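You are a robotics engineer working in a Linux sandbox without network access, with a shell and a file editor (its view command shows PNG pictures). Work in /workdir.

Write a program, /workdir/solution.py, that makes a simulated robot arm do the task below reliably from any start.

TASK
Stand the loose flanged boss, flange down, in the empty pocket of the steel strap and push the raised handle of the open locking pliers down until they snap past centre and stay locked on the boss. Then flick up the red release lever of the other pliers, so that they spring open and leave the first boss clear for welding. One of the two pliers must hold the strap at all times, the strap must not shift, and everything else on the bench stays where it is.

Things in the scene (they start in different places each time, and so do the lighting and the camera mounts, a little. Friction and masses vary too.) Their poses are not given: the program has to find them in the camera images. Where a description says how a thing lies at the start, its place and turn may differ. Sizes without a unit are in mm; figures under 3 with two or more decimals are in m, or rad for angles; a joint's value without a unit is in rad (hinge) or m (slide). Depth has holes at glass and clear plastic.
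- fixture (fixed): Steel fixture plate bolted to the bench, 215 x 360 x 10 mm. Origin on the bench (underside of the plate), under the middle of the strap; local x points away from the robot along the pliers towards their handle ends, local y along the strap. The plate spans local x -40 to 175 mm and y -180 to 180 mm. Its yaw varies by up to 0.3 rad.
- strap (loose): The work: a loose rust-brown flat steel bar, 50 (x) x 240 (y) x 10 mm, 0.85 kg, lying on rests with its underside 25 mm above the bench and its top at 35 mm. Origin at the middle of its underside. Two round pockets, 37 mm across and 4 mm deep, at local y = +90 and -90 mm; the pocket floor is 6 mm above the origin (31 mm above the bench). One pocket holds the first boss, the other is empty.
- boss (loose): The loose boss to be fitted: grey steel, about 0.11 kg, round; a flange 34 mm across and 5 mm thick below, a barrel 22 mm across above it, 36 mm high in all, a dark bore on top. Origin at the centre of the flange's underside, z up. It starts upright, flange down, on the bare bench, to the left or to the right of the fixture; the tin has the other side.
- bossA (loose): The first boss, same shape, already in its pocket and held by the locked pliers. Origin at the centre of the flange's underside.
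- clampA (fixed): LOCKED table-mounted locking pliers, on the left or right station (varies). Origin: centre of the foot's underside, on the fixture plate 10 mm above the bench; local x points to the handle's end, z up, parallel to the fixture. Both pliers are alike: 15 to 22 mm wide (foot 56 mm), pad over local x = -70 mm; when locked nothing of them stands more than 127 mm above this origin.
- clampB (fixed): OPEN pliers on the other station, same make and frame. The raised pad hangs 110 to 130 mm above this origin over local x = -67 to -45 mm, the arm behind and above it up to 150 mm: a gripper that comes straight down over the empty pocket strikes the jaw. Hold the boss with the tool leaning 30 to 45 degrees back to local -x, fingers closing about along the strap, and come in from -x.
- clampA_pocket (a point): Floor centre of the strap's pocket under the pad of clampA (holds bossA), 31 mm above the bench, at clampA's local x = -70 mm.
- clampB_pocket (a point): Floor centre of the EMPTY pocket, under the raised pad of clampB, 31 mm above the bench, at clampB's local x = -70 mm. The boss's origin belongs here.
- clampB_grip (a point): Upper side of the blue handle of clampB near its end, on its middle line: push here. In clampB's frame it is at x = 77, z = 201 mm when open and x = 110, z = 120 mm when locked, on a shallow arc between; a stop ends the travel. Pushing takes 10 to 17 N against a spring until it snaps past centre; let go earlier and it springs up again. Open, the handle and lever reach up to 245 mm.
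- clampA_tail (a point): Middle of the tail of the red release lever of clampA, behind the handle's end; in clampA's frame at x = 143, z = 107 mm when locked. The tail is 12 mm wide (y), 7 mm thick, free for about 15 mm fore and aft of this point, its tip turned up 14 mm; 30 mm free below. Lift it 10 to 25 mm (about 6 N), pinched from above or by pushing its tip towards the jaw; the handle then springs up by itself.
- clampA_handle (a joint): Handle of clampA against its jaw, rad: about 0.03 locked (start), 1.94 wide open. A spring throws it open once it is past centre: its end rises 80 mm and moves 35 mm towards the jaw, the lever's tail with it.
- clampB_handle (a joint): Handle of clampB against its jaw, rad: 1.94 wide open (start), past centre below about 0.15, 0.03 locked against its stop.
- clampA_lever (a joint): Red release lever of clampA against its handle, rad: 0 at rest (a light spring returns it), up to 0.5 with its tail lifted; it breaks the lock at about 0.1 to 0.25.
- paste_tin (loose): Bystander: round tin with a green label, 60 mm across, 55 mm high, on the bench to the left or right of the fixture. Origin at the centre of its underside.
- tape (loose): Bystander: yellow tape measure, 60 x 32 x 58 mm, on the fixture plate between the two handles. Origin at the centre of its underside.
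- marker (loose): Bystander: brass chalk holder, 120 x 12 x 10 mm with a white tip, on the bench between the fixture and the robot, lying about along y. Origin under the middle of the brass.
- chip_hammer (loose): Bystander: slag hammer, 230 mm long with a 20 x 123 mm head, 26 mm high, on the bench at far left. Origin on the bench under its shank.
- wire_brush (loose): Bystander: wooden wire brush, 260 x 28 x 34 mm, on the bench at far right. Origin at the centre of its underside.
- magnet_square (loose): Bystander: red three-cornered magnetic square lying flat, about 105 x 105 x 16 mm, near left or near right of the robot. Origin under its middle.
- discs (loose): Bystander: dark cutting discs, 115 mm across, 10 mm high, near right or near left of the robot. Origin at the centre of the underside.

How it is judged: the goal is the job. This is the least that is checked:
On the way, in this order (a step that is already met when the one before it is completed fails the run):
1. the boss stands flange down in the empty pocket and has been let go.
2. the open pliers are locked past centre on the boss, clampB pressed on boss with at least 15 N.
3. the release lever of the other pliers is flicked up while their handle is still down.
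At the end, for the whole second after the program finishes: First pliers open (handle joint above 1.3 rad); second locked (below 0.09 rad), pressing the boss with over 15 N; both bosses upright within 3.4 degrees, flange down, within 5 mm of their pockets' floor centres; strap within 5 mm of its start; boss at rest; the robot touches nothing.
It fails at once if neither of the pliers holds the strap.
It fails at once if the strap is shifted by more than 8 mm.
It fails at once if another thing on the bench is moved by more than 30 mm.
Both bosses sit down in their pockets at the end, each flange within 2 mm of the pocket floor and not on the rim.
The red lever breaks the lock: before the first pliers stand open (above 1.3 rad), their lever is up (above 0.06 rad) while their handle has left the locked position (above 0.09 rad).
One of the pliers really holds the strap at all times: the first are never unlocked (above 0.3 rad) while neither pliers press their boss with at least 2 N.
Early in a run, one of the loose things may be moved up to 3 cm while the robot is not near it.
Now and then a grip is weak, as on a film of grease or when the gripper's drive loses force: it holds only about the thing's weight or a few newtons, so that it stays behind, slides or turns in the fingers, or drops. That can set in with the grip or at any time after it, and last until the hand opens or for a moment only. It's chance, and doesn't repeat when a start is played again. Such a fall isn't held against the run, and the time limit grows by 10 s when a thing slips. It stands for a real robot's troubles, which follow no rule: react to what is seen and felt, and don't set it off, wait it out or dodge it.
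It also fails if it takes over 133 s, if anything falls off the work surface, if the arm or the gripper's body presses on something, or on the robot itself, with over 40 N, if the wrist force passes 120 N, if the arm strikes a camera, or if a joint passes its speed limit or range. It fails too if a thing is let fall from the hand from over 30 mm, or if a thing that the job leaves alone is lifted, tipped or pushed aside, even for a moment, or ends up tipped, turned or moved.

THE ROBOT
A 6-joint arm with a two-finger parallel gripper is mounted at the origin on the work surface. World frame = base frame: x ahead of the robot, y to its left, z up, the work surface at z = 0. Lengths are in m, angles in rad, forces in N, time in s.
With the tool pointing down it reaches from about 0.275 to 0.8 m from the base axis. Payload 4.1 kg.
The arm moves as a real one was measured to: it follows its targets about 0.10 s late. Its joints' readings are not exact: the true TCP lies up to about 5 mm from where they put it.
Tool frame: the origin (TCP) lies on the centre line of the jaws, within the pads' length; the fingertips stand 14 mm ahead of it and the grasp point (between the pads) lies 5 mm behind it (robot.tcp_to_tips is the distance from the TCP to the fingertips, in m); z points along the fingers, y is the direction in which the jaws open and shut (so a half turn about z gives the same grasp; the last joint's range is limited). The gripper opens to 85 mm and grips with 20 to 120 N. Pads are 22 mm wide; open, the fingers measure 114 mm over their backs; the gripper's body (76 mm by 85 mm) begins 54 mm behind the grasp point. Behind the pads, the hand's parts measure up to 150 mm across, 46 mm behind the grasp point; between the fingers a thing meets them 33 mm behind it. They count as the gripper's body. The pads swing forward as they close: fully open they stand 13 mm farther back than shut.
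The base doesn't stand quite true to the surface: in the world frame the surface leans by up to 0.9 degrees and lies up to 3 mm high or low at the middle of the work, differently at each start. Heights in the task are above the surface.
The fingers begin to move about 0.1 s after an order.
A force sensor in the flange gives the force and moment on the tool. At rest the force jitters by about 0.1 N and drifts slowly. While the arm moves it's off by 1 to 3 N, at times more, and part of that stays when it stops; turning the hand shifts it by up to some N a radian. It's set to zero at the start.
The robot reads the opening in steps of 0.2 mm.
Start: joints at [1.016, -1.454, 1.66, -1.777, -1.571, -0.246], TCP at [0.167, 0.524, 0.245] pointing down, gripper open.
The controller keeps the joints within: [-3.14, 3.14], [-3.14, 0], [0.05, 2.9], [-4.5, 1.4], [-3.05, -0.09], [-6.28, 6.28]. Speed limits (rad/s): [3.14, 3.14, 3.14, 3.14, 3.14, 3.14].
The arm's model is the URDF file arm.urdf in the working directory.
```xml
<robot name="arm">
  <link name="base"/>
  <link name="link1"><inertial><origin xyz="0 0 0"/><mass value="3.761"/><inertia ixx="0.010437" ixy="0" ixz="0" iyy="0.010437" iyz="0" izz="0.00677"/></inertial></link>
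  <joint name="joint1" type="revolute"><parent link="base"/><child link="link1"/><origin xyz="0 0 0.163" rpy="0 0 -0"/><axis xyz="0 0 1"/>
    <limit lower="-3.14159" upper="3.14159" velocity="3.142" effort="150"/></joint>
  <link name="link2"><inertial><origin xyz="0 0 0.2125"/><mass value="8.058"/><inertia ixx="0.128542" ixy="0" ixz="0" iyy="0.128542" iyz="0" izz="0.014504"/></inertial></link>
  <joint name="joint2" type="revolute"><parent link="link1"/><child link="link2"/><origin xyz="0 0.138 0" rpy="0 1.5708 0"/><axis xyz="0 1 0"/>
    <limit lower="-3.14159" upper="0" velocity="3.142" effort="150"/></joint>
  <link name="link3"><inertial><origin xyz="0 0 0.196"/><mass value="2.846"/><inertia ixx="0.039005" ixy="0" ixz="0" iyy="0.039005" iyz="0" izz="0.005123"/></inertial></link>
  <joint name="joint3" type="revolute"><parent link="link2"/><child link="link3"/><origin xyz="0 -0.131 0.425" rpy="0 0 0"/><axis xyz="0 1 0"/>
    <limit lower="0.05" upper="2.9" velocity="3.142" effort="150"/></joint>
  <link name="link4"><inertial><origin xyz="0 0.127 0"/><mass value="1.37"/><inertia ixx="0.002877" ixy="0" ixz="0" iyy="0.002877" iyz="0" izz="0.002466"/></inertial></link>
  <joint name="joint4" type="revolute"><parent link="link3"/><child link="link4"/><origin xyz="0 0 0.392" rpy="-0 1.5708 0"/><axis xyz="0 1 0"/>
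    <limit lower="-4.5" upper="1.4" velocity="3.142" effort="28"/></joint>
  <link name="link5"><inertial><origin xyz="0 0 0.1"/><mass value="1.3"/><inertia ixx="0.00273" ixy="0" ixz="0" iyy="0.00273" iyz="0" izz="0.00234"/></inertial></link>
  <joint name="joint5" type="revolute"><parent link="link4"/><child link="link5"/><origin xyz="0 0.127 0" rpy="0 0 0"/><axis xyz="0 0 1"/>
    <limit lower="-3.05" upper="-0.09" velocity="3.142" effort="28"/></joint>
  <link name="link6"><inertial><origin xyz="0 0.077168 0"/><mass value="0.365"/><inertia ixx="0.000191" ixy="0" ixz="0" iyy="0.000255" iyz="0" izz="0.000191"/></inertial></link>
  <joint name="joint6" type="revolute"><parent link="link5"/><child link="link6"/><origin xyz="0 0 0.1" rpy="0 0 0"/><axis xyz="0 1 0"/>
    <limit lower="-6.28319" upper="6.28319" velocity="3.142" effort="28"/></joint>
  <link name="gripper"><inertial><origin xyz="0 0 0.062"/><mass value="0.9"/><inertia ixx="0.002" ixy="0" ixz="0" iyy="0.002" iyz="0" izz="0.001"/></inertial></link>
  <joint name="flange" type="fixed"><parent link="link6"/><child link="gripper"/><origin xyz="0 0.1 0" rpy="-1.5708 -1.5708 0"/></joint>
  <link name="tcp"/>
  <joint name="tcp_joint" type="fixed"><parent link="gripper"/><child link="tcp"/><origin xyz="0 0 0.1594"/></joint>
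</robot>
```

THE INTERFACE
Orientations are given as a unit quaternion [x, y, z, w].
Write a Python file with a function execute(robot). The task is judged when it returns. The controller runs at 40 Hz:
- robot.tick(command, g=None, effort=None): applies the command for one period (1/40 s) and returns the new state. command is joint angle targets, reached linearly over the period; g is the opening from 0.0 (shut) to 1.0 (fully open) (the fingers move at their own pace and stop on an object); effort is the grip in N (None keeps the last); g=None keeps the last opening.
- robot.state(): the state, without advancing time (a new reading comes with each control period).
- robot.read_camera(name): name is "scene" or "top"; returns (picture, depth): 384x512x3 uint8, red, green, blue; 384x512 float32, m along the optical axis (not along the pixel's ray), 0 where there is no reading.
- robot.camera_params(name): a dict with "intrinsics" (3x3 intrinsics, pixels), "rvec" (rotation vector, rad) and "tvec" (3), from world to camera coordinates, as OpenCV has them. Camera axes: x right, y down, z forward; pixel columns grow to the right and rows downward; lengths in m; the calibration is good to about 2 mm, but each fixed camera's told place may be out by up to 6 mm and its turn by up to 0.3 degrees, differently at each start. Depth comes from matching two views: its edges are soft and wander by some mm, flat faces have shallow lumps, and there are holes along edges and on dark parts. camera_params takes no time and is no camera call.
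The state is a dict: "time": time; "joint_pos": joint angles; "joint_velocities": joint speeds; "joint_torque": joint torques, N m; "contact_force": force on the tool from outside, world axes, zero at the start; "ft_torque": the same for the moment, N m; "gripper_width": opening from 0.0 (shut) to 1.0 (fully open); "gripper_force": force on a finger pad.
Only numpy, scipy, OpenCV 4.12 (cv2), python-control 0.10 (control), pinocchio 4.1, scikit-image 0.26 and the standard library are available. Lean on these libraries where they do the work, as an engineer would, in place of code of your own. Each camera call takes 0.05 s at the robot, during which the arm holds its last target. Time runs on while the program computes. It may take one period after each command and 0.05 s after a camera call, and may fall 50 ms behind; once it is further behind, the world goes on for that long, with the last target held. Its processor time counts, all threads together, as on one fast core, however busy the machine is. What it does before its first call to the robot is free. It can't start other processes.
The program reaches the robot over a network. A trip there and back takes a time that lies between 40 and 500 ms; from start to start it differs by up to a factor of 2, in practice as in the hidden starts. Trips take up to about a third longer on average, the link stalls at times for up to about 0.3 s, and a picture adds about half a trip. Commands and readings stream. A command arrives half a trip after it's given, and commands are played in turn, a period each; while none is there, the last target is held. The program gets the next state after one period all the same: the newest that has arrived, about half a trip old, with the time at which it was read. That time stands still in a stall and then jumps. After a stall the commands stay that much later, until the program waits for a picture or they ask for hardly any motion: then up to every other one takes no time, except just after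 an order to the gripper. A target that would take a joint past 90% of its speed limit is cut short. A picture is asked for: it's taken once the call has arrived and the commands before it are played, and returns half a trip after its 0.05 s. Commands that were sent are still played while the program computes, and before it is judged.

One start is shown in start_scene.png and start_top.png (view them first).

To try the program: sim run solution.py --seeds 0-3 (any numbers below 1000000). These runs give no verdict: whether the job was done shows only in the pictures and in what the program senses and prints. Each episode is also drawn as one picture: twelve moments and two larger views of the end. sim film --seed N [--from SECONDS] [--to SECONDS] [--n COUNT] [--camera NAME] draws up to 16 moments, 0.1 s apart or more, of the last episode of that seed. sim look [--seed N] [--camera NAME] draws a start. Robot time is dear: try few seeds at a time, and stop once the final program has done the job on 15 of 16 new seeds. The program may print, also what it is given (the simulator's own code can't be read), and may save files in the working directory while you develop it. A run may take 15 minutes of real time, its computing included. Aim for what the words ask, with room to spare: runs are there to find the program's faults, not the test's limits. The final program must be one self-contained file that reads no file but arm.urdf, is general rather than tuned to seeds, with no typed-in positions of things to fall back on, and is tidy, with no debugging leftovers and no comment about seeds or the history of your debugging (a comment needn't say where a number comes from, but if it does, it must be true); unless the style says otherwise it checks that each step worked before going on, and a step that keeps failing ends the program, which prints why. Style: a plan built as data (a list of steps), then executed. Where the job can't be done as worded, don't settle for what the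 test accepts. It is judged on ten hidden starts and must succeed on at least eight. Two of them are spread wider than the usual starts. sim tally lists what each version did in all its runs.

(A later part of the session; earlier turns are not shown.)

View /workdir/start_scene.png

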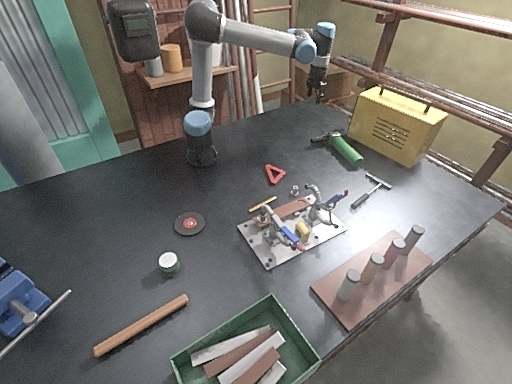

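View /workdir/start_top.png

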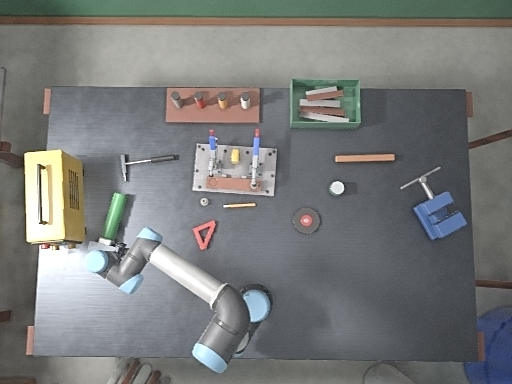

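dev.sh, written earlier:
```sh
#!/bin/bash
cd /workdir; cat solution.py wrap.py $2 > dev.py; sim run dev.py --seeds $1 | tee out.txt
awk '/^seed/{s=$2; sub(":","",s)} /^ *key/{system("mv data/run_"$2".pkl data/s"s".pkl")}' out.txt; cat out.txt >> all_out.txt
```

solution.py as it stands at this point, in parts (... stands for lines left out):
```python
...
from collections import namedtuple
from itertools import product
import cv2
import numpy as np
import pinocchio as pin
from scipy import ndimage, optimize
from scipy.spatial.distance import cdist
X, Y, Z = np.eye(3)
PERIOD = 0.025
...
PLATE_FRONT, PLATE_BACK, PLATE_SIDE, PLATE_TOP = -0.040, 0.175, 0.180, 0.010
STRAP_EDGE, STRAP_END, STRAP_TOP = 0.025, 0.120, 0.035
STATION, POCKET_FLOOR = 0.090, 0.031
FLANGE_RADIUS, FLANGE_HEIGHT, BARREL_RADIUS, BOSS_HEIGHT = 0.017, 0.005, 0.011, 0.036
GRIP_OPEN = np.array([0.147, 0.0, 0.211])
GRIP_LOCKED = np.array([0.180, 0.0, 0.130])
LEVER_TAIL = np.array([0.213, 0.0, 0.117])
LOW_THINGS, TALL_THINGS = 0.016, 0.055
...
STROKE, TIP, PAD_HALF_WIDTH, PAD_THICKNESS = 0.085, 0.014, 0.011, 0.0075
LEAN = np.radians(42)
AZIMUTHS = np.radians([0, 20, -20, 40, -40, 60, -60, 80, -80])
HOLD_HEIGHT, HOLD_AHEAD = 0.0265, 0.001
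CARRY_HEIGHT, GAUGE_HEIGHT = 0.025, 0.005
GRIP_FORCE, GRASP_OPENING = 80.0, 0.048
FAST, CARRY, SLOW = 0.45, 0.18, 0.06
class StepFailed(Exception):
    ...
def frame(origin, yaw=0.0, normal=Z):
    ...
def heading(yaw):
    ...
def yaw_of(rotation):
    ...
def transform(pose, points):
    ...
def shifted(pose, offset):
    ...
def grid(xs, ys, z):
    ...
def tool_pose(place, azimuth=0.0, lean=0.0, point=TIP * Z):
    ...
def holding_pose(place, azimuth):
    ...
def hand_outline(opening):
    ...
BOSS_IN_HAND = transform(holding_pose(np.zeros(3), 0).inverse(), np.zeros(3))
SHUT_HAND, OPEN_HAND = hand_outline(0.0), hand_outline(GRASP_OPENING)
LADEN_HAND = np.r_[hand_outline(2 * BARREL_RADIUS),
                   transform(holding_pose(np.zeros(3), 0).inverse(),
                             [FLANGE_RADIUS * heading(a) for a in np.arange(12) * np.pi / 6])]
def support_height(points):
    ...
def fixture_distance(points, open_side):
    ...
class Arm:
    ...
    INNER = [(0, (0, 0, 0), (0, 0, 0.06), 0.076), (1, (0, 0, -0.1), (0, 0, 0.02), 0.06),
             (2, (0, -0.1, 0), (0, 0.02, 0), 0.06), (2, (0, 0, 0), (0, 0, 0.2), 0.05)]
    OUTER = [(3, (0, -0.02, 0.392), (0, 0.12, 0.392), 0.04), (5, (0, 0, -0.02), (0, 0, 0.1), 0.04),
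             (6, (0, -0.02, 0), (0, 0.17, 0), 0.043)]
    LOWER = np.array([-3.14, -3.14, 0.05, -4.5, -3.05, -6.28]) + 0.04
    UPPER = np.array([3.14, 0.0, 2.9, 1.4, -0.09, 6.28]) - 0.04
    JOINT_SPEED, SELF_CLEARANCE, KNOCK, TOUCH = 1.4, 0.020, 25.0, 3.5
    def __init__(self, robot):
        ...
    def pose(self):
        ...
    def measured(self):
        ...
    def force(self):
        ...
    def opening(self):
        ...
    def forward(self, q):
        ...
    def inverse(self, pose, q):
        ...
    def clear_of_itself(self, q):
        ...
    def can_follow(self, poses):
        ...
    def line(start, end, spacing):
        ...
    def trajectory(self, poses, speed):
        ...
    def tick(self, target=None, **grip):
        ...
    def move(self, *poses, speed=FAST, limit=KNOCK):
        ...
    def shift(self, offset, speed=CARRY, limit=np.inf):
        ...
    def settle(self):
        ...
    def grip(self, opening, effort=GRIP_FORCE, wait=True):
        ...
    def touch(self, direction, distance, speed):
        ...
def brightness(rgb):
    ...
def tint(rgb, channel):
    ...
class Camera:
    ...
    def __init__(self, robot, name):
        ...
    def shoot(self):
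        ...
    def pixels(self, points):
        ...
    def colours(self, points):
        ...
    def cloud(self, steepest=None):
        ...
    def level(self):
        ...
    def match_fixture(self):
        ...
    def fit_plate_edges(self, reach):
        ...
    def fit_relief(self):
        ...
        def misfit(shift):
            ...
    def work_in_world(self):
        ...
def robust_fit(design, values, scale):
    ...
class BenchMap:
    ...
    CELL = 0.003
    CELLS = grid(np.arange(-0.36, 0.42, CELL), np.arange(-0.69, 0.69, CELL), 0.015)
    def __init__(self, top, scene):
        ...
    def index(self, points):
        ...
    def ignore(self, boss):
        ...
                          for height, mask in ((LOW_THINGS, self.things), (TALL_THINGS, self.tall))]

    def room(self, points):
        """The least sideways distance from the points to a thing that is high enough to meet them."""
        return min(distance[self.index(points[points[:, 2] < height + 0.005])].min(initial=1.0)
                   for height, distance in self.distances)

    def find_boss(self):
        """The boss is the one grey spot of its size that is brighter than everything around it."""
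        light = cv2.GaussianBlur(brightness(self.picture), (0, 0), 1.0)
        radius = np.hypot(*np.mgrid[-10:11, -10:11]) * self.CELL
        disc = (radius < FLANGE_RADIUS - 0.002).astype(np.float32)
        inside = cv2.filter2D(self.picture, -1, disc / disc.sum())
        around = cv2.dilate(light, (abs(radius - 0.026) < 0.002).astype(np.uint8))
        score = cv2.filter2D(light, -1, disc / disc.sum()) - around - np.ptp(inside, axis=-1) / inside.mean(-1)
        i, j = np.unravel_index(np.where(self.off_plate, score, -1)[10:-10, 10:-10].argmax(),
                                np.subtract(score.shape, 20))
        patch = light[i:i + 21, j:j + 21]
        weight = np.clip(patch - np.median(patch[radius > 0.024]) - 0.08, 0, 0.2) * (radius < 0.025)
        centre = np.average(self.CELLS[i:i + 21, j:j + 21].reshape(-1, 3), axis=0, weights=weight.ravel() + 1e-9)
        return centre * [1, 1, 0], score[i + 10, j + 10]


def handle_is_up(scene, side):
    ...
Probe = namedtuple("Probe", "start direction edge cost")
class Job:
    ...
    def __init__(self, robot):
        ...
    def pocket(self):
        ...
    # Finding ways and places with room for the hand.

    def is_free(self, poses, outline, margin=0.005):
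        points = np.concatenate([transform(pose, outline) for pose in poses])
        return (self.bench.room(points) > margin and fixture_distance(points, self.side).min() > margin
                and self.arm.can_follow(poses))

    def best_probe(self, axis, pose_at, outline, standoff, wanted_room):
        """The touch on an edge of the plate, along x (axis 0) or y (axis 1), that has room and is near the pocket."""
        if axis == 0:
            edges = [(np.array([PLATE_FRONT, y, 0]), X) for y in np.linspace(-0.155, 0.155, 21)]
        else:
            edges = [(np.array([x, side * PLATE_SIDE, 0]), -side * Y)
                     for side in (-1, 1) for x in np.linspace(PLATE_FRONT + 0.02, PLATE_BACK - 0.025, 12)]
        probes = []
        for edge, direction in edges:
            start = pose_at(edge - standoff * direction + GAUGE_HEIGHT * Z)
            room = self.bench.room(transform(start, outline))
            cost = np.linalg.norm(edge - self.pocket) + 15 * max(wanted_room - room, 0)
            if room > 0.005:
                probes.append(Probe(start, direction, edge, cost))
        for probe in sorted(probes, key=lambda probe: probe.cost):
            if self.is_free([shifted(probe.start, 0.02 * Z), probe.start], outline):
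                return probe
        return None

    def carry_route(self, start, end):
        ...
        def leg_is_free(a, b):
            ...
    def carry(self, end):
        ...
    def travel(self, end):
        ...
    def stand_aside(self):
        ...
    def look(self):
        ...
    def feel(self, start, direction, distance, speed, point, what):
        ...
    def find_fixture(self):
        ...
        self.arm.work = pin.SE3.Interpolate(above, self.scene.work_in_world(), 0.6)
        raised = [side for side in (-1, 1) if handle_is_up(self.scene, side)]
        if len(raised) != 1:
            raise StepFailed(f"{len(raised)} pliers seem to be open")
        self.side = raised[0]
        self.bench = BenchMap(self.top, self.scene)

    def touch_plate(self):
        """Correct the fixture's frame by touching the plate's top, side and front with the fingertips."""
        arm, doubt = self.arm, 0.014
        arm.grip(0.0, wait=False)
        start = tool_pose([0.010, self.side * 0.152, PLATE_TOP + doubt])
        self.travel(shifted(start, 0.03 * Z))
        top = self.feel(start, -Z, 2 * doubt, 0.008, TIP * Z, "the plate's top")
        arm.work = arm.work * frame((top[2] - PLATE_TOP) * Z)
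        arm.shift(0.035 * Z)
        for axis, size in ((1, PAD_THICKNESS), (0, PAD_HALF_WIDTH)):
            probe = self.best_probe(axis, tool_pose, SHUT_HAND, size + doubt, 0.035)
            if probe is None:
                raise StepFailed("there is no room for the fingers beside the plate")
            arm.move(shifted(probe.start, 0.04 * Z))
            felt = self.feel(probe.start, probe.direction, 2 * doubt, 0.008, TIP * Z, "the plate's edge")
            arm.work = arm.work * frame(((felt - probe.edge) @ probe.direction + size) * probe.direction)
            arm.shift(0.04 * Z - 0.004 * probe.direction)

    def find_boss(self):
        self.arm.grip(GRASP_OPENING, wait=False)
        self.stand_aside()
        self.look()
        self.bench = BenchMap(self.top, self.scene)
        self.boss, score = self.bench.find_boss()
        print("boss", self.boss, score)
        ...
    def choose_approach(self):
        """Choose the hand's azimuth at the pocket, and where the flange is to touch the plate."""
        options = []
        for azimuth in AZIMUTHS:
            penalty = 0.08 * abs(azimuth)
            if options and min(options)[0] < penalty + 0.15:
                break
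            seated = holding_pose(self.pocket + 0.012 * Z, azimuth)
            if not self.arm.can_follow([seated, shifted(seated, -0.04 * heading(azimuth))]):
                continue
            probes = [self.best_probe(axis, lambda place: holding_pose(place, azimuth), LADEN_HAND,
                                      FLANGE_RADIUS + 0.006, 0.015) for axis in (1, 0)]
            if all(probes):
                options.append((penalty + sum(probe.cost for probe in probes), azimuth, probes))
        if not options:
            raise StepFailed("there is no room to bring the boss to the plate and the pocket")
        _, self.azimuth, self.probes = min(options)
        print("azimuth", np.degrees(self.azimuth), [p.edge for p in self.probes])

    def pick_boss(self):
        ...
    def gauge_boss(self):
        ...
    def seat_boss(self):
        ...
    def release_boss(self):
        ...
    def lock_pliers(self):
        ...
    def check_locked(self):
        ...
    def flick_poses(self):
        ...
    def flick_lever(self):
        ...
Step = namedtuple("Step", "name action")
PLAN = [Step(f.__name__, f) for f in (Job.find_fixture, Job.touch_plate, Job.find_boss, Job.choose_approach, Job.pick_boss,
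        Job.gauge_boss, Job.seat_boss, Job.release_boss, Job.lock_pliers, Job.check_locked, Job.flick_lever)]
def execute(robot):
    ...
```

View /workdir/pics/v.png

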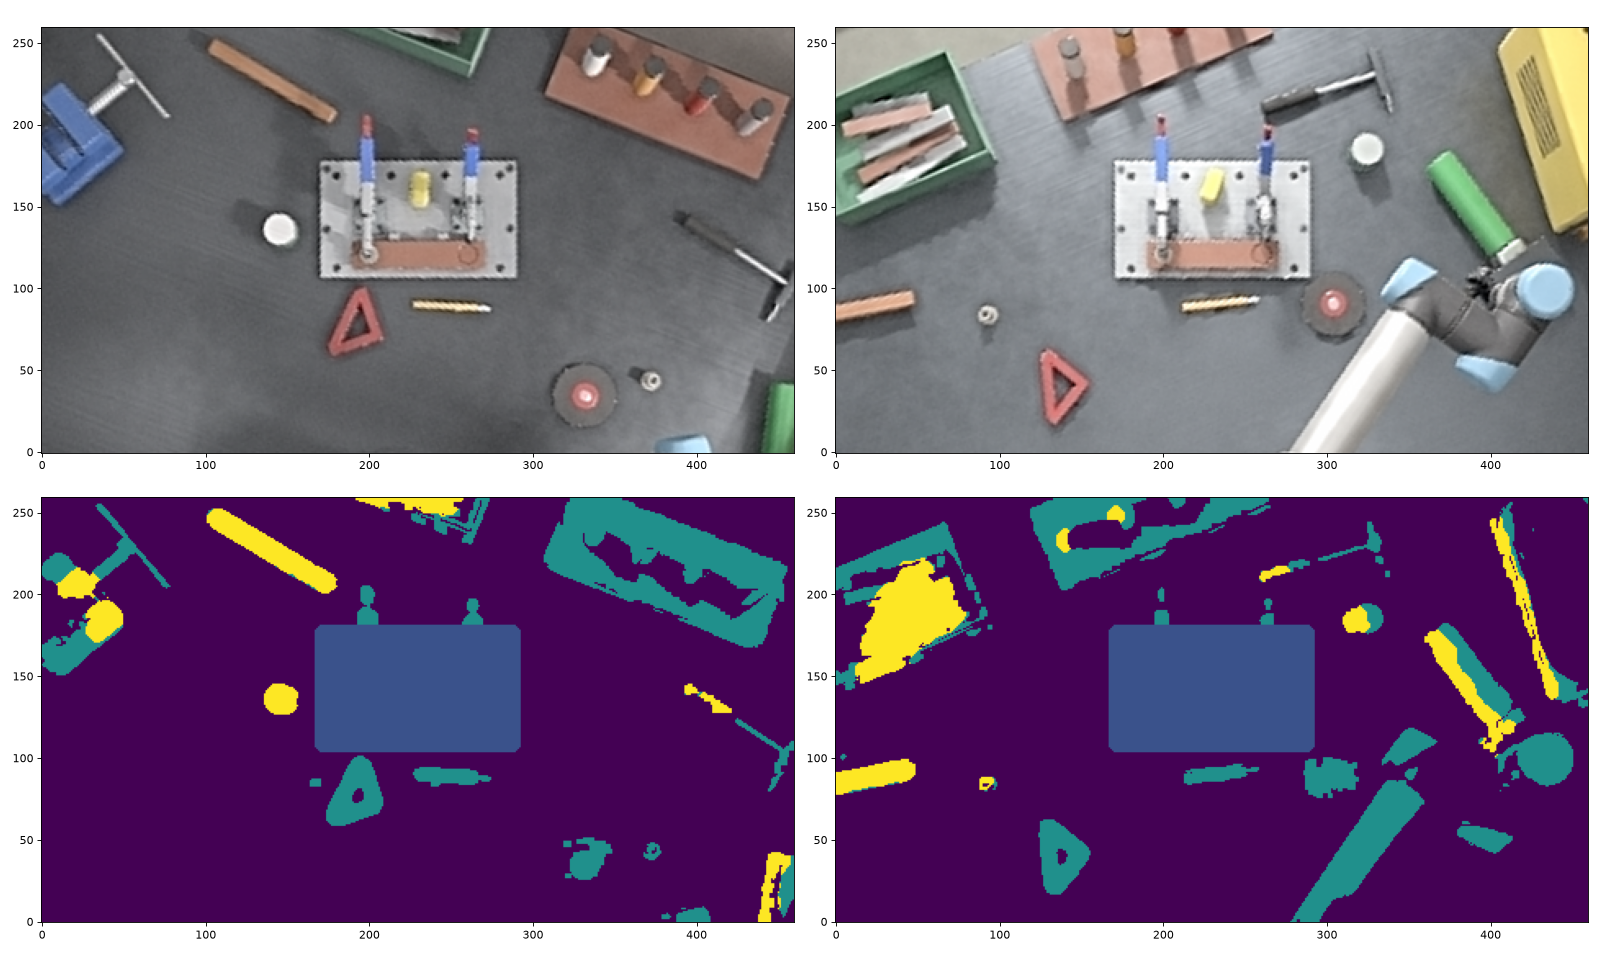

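```bash
cd /workdir; time ./dev.sh 2; cat > pl.py <<'E'
import pickle,sys,numpy as np,kin
import matplotlib; matplotlib.use('Agg'); import matplotlib.pyplot as plt
def load(s):
    d=pickle.load(open(f'data/s{s}.pkl','rb'));W=np.linalg.inv(d['work']);L=d['log']
    d['t']=np.array([l[2]['time'] for l in L]);f=lambda q:(W[:3,:3]@kin.fk(np.array(q)).translation+W[:3,3])*1000
    d['P']=np.array([f(l[2]['joint_pos']) for l in L]);d['C']=np.array([f(l[0]) for l in L]);d['F']=np.array([l[2]['contact_force'] for l in L])@W[:3,:3].T
    d['w']=np.array([l[2]['gripper_width']*85 for l in L]);d['g']=np.array([l[2]['gripper_force'] for l in L]);d['W']=W;return d
if __name__=='__main__':
    d=load(sys.argv[1]);t,P,C,F=d['t'],d['P'],d['C'],d['F']
    fig=plt.figure(figsize=(20,14));n=max(len(d['ev']),1);gs=fig.add_gridspec(4,n)
    m=(t>float(sys.argv[2]))&(t<float(sys.argv[3])) if len(sys.argv)>2 else t>-1
    for i,y in enumerate((P,F,np.c_[d['w'],d['g']])):
        a=fig.add_subplot(gs[i,:]);a.plot(t[m],y[m]);a.grid()
    for k,(i,j,u) in enumerate(d['ev']):
        u=d['W'][:3,:3]@u;a=fig.add_subplot(gs[3,k]);s=P[i:j+15]@u;a.plot(s-s.max(),-F[i:j+15]@u,'.-');a.set_xlim(-6,.3);a.grid();a.set_title('%.1f'%t[i])
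    plt.tight_layout();plt.savefig('pics/v.png',dpi=85)
E
python pl.py 2
```

View /workdir/pics/v.png

```text
seed 2: ran (5.28 s, 0.13 s of it while the program computed)
  peaks (forces smoothed over 0.04 s; joint_speed as a share of its limit): {'wrist_N': 20.24, 'joint_speed': 0.36}
  printed:
      0.0 s  find_fixture: done
    touch_plate: the hand met something on its way
    key -0.02338
seed 2 drawn, picture: /workdir/pics/film_3_2.png
1 run

real	0m27.345s
user	0m0.089s
sys	0m0.050s
```

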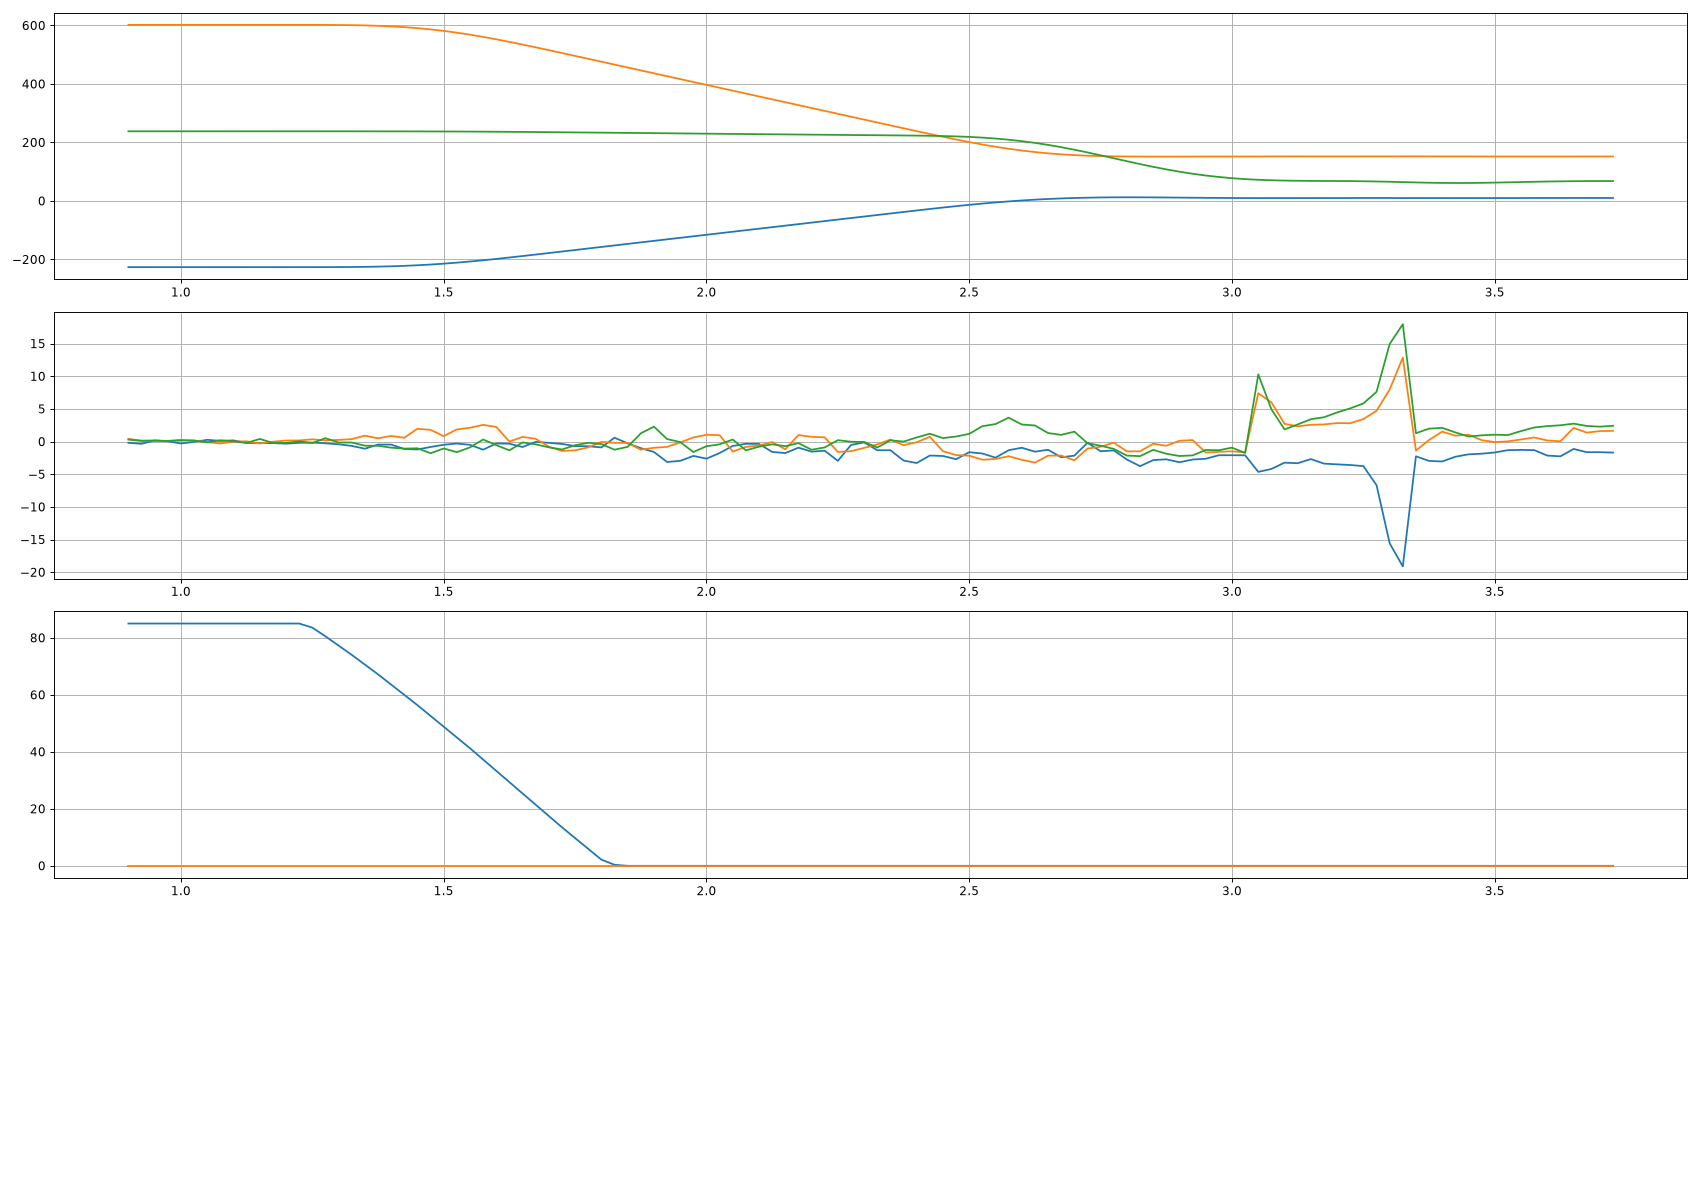

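```bash
cd /workdir; cat > ed.py <<'E'
import re
def sub(a,b,f='solution.py'):
    s=open(f).read(); assert s.count(a)==1,(s.count(a),a); open(f,'w').write(s.replace(a,b))
def between(a,z,b,f='solution.py'):
    s=open(f).read(); assert s.count(a)==1,(s.count(a),a); i=s.index(a); j=s.index(z,i+1) if z else len(s); open(f,'w').write(s[:i]+b+s[j:])
E
python - <<'E'
from ed import *
between('    def touch_plate','    def find_boss(self):\n        self.arm','''    def touch_plate(self):
        """Correct the fixture's frame by touching the bench and the plate's side and front with the fingertips."""
        arm, doubt = self.arm, 0.014
        arm.grip(0.0, wait=False)
        for axis, size in ((1, PAD_THICKNESS), (0, PAD_HALF_WIDTH)):
            probe = self.best_probe(axis, tool_pose, SHUT_HAND, size, doubt, 0.035)
            if probe is None:
                raise StepFailed("there is no room for the fingers beside the plate")
            self.travel(shifted(probe.start, 0.025 * Z))
            if axis == 1:
                felt = self.feel(shifted(probe.start, 0.007 * Z), -Z, 0.026, 0.008, TIP * Z, "the bench")
                arm.work = arm.work * frame(felt[2] * Z)
                arm.move(probe.start, speed=SLOW, limit=np.inf)
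                arm.settle()
            felt = self.feel(probe.start, probe.direction, 2 * doubt, 0.008, TIP * Z, "the plate's edge")
            arm.work = arm.work * frame(((felt - probe.edge) @ probe.direction + size) * probe.direction)
            arm.shift(0.03 * Z - 0.006 * probe.direction)

''')
sub('outline, standoff, wanted_room','outline, size, doubt, wanted_room')
sub('edge - standoff * direction','edge - (size + doubt) * direction')
sub('FLANGE_RADIUS + 0.006, 0.015','FLANGE_RADIUS, 0.006, 0.015')
sub('''            if self.is_free([shifted(probe.start, 0.02 * Z), probe.start], outline):
''','''            touching = transform(shifted(probe.start, doubt * probe.direction), outline)
            if fixture_distance(touching, self.side).min() > 0.008 \\
                    and self.is_free([shifted(probe.start, 0.02 * Z), probe.start], outline):
''')
E
./dev.sh 2; python pl.py 2
```

View /workdir/pics/v.png

```text
seed 2: ran (43.05 s, 0.28 s of it while the program computed)
  peaks (forces smoothed over 0.04 s; joint_speed as a share of its limit): {'wrist_N': 97.08, 'joint_speed': 0.45}
  printed:
      0.0 s  find_fixture: done
       touch [-0. -0. -1.] 11.74 of 26.0
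       touch [-0. -1. -0.] 19.61 of 28.0
       touch [1. 0. 0.] 14.47 of 28.0
     15.1 s  touch_plate: done
    boss [0.0327 0.2779 0.    ] 0.45320666
     17.0 s  find_boss: done
    azimuth -20.0 [array([-0.0045,  0.18  ,  0.    ]), array([-0.04  ,  0.1395,  0.    ])]
     17.0 s  choose_approach: done
     21.7 s  pick_boss: done
       touch [-0. -1. -0.] 4.62 of 12.0
       touch [1. 0. 0.] 5.00 of 12.0
       touch [-0. -0. -1.] 5.35 of 10.0
    error [-0.001   0.0014 -0.0004]
     32.5 s  gauge_boss: done
       touch [-0. -0. -1.] 6.62 of 10.0
    seat [0. 0. 0.] 0.0003801964853350284
     36.2 s  seat_boss: done
       touch [-0. -0. -1.] 10.07 of 12.0
    excess -0.002073756885945008
    release_boss: the boss's top is -2.1 mm off its height
    key -0.02338
seed 2 drawn, picture: /workdir/pics/film_4_2.png
1 run
```

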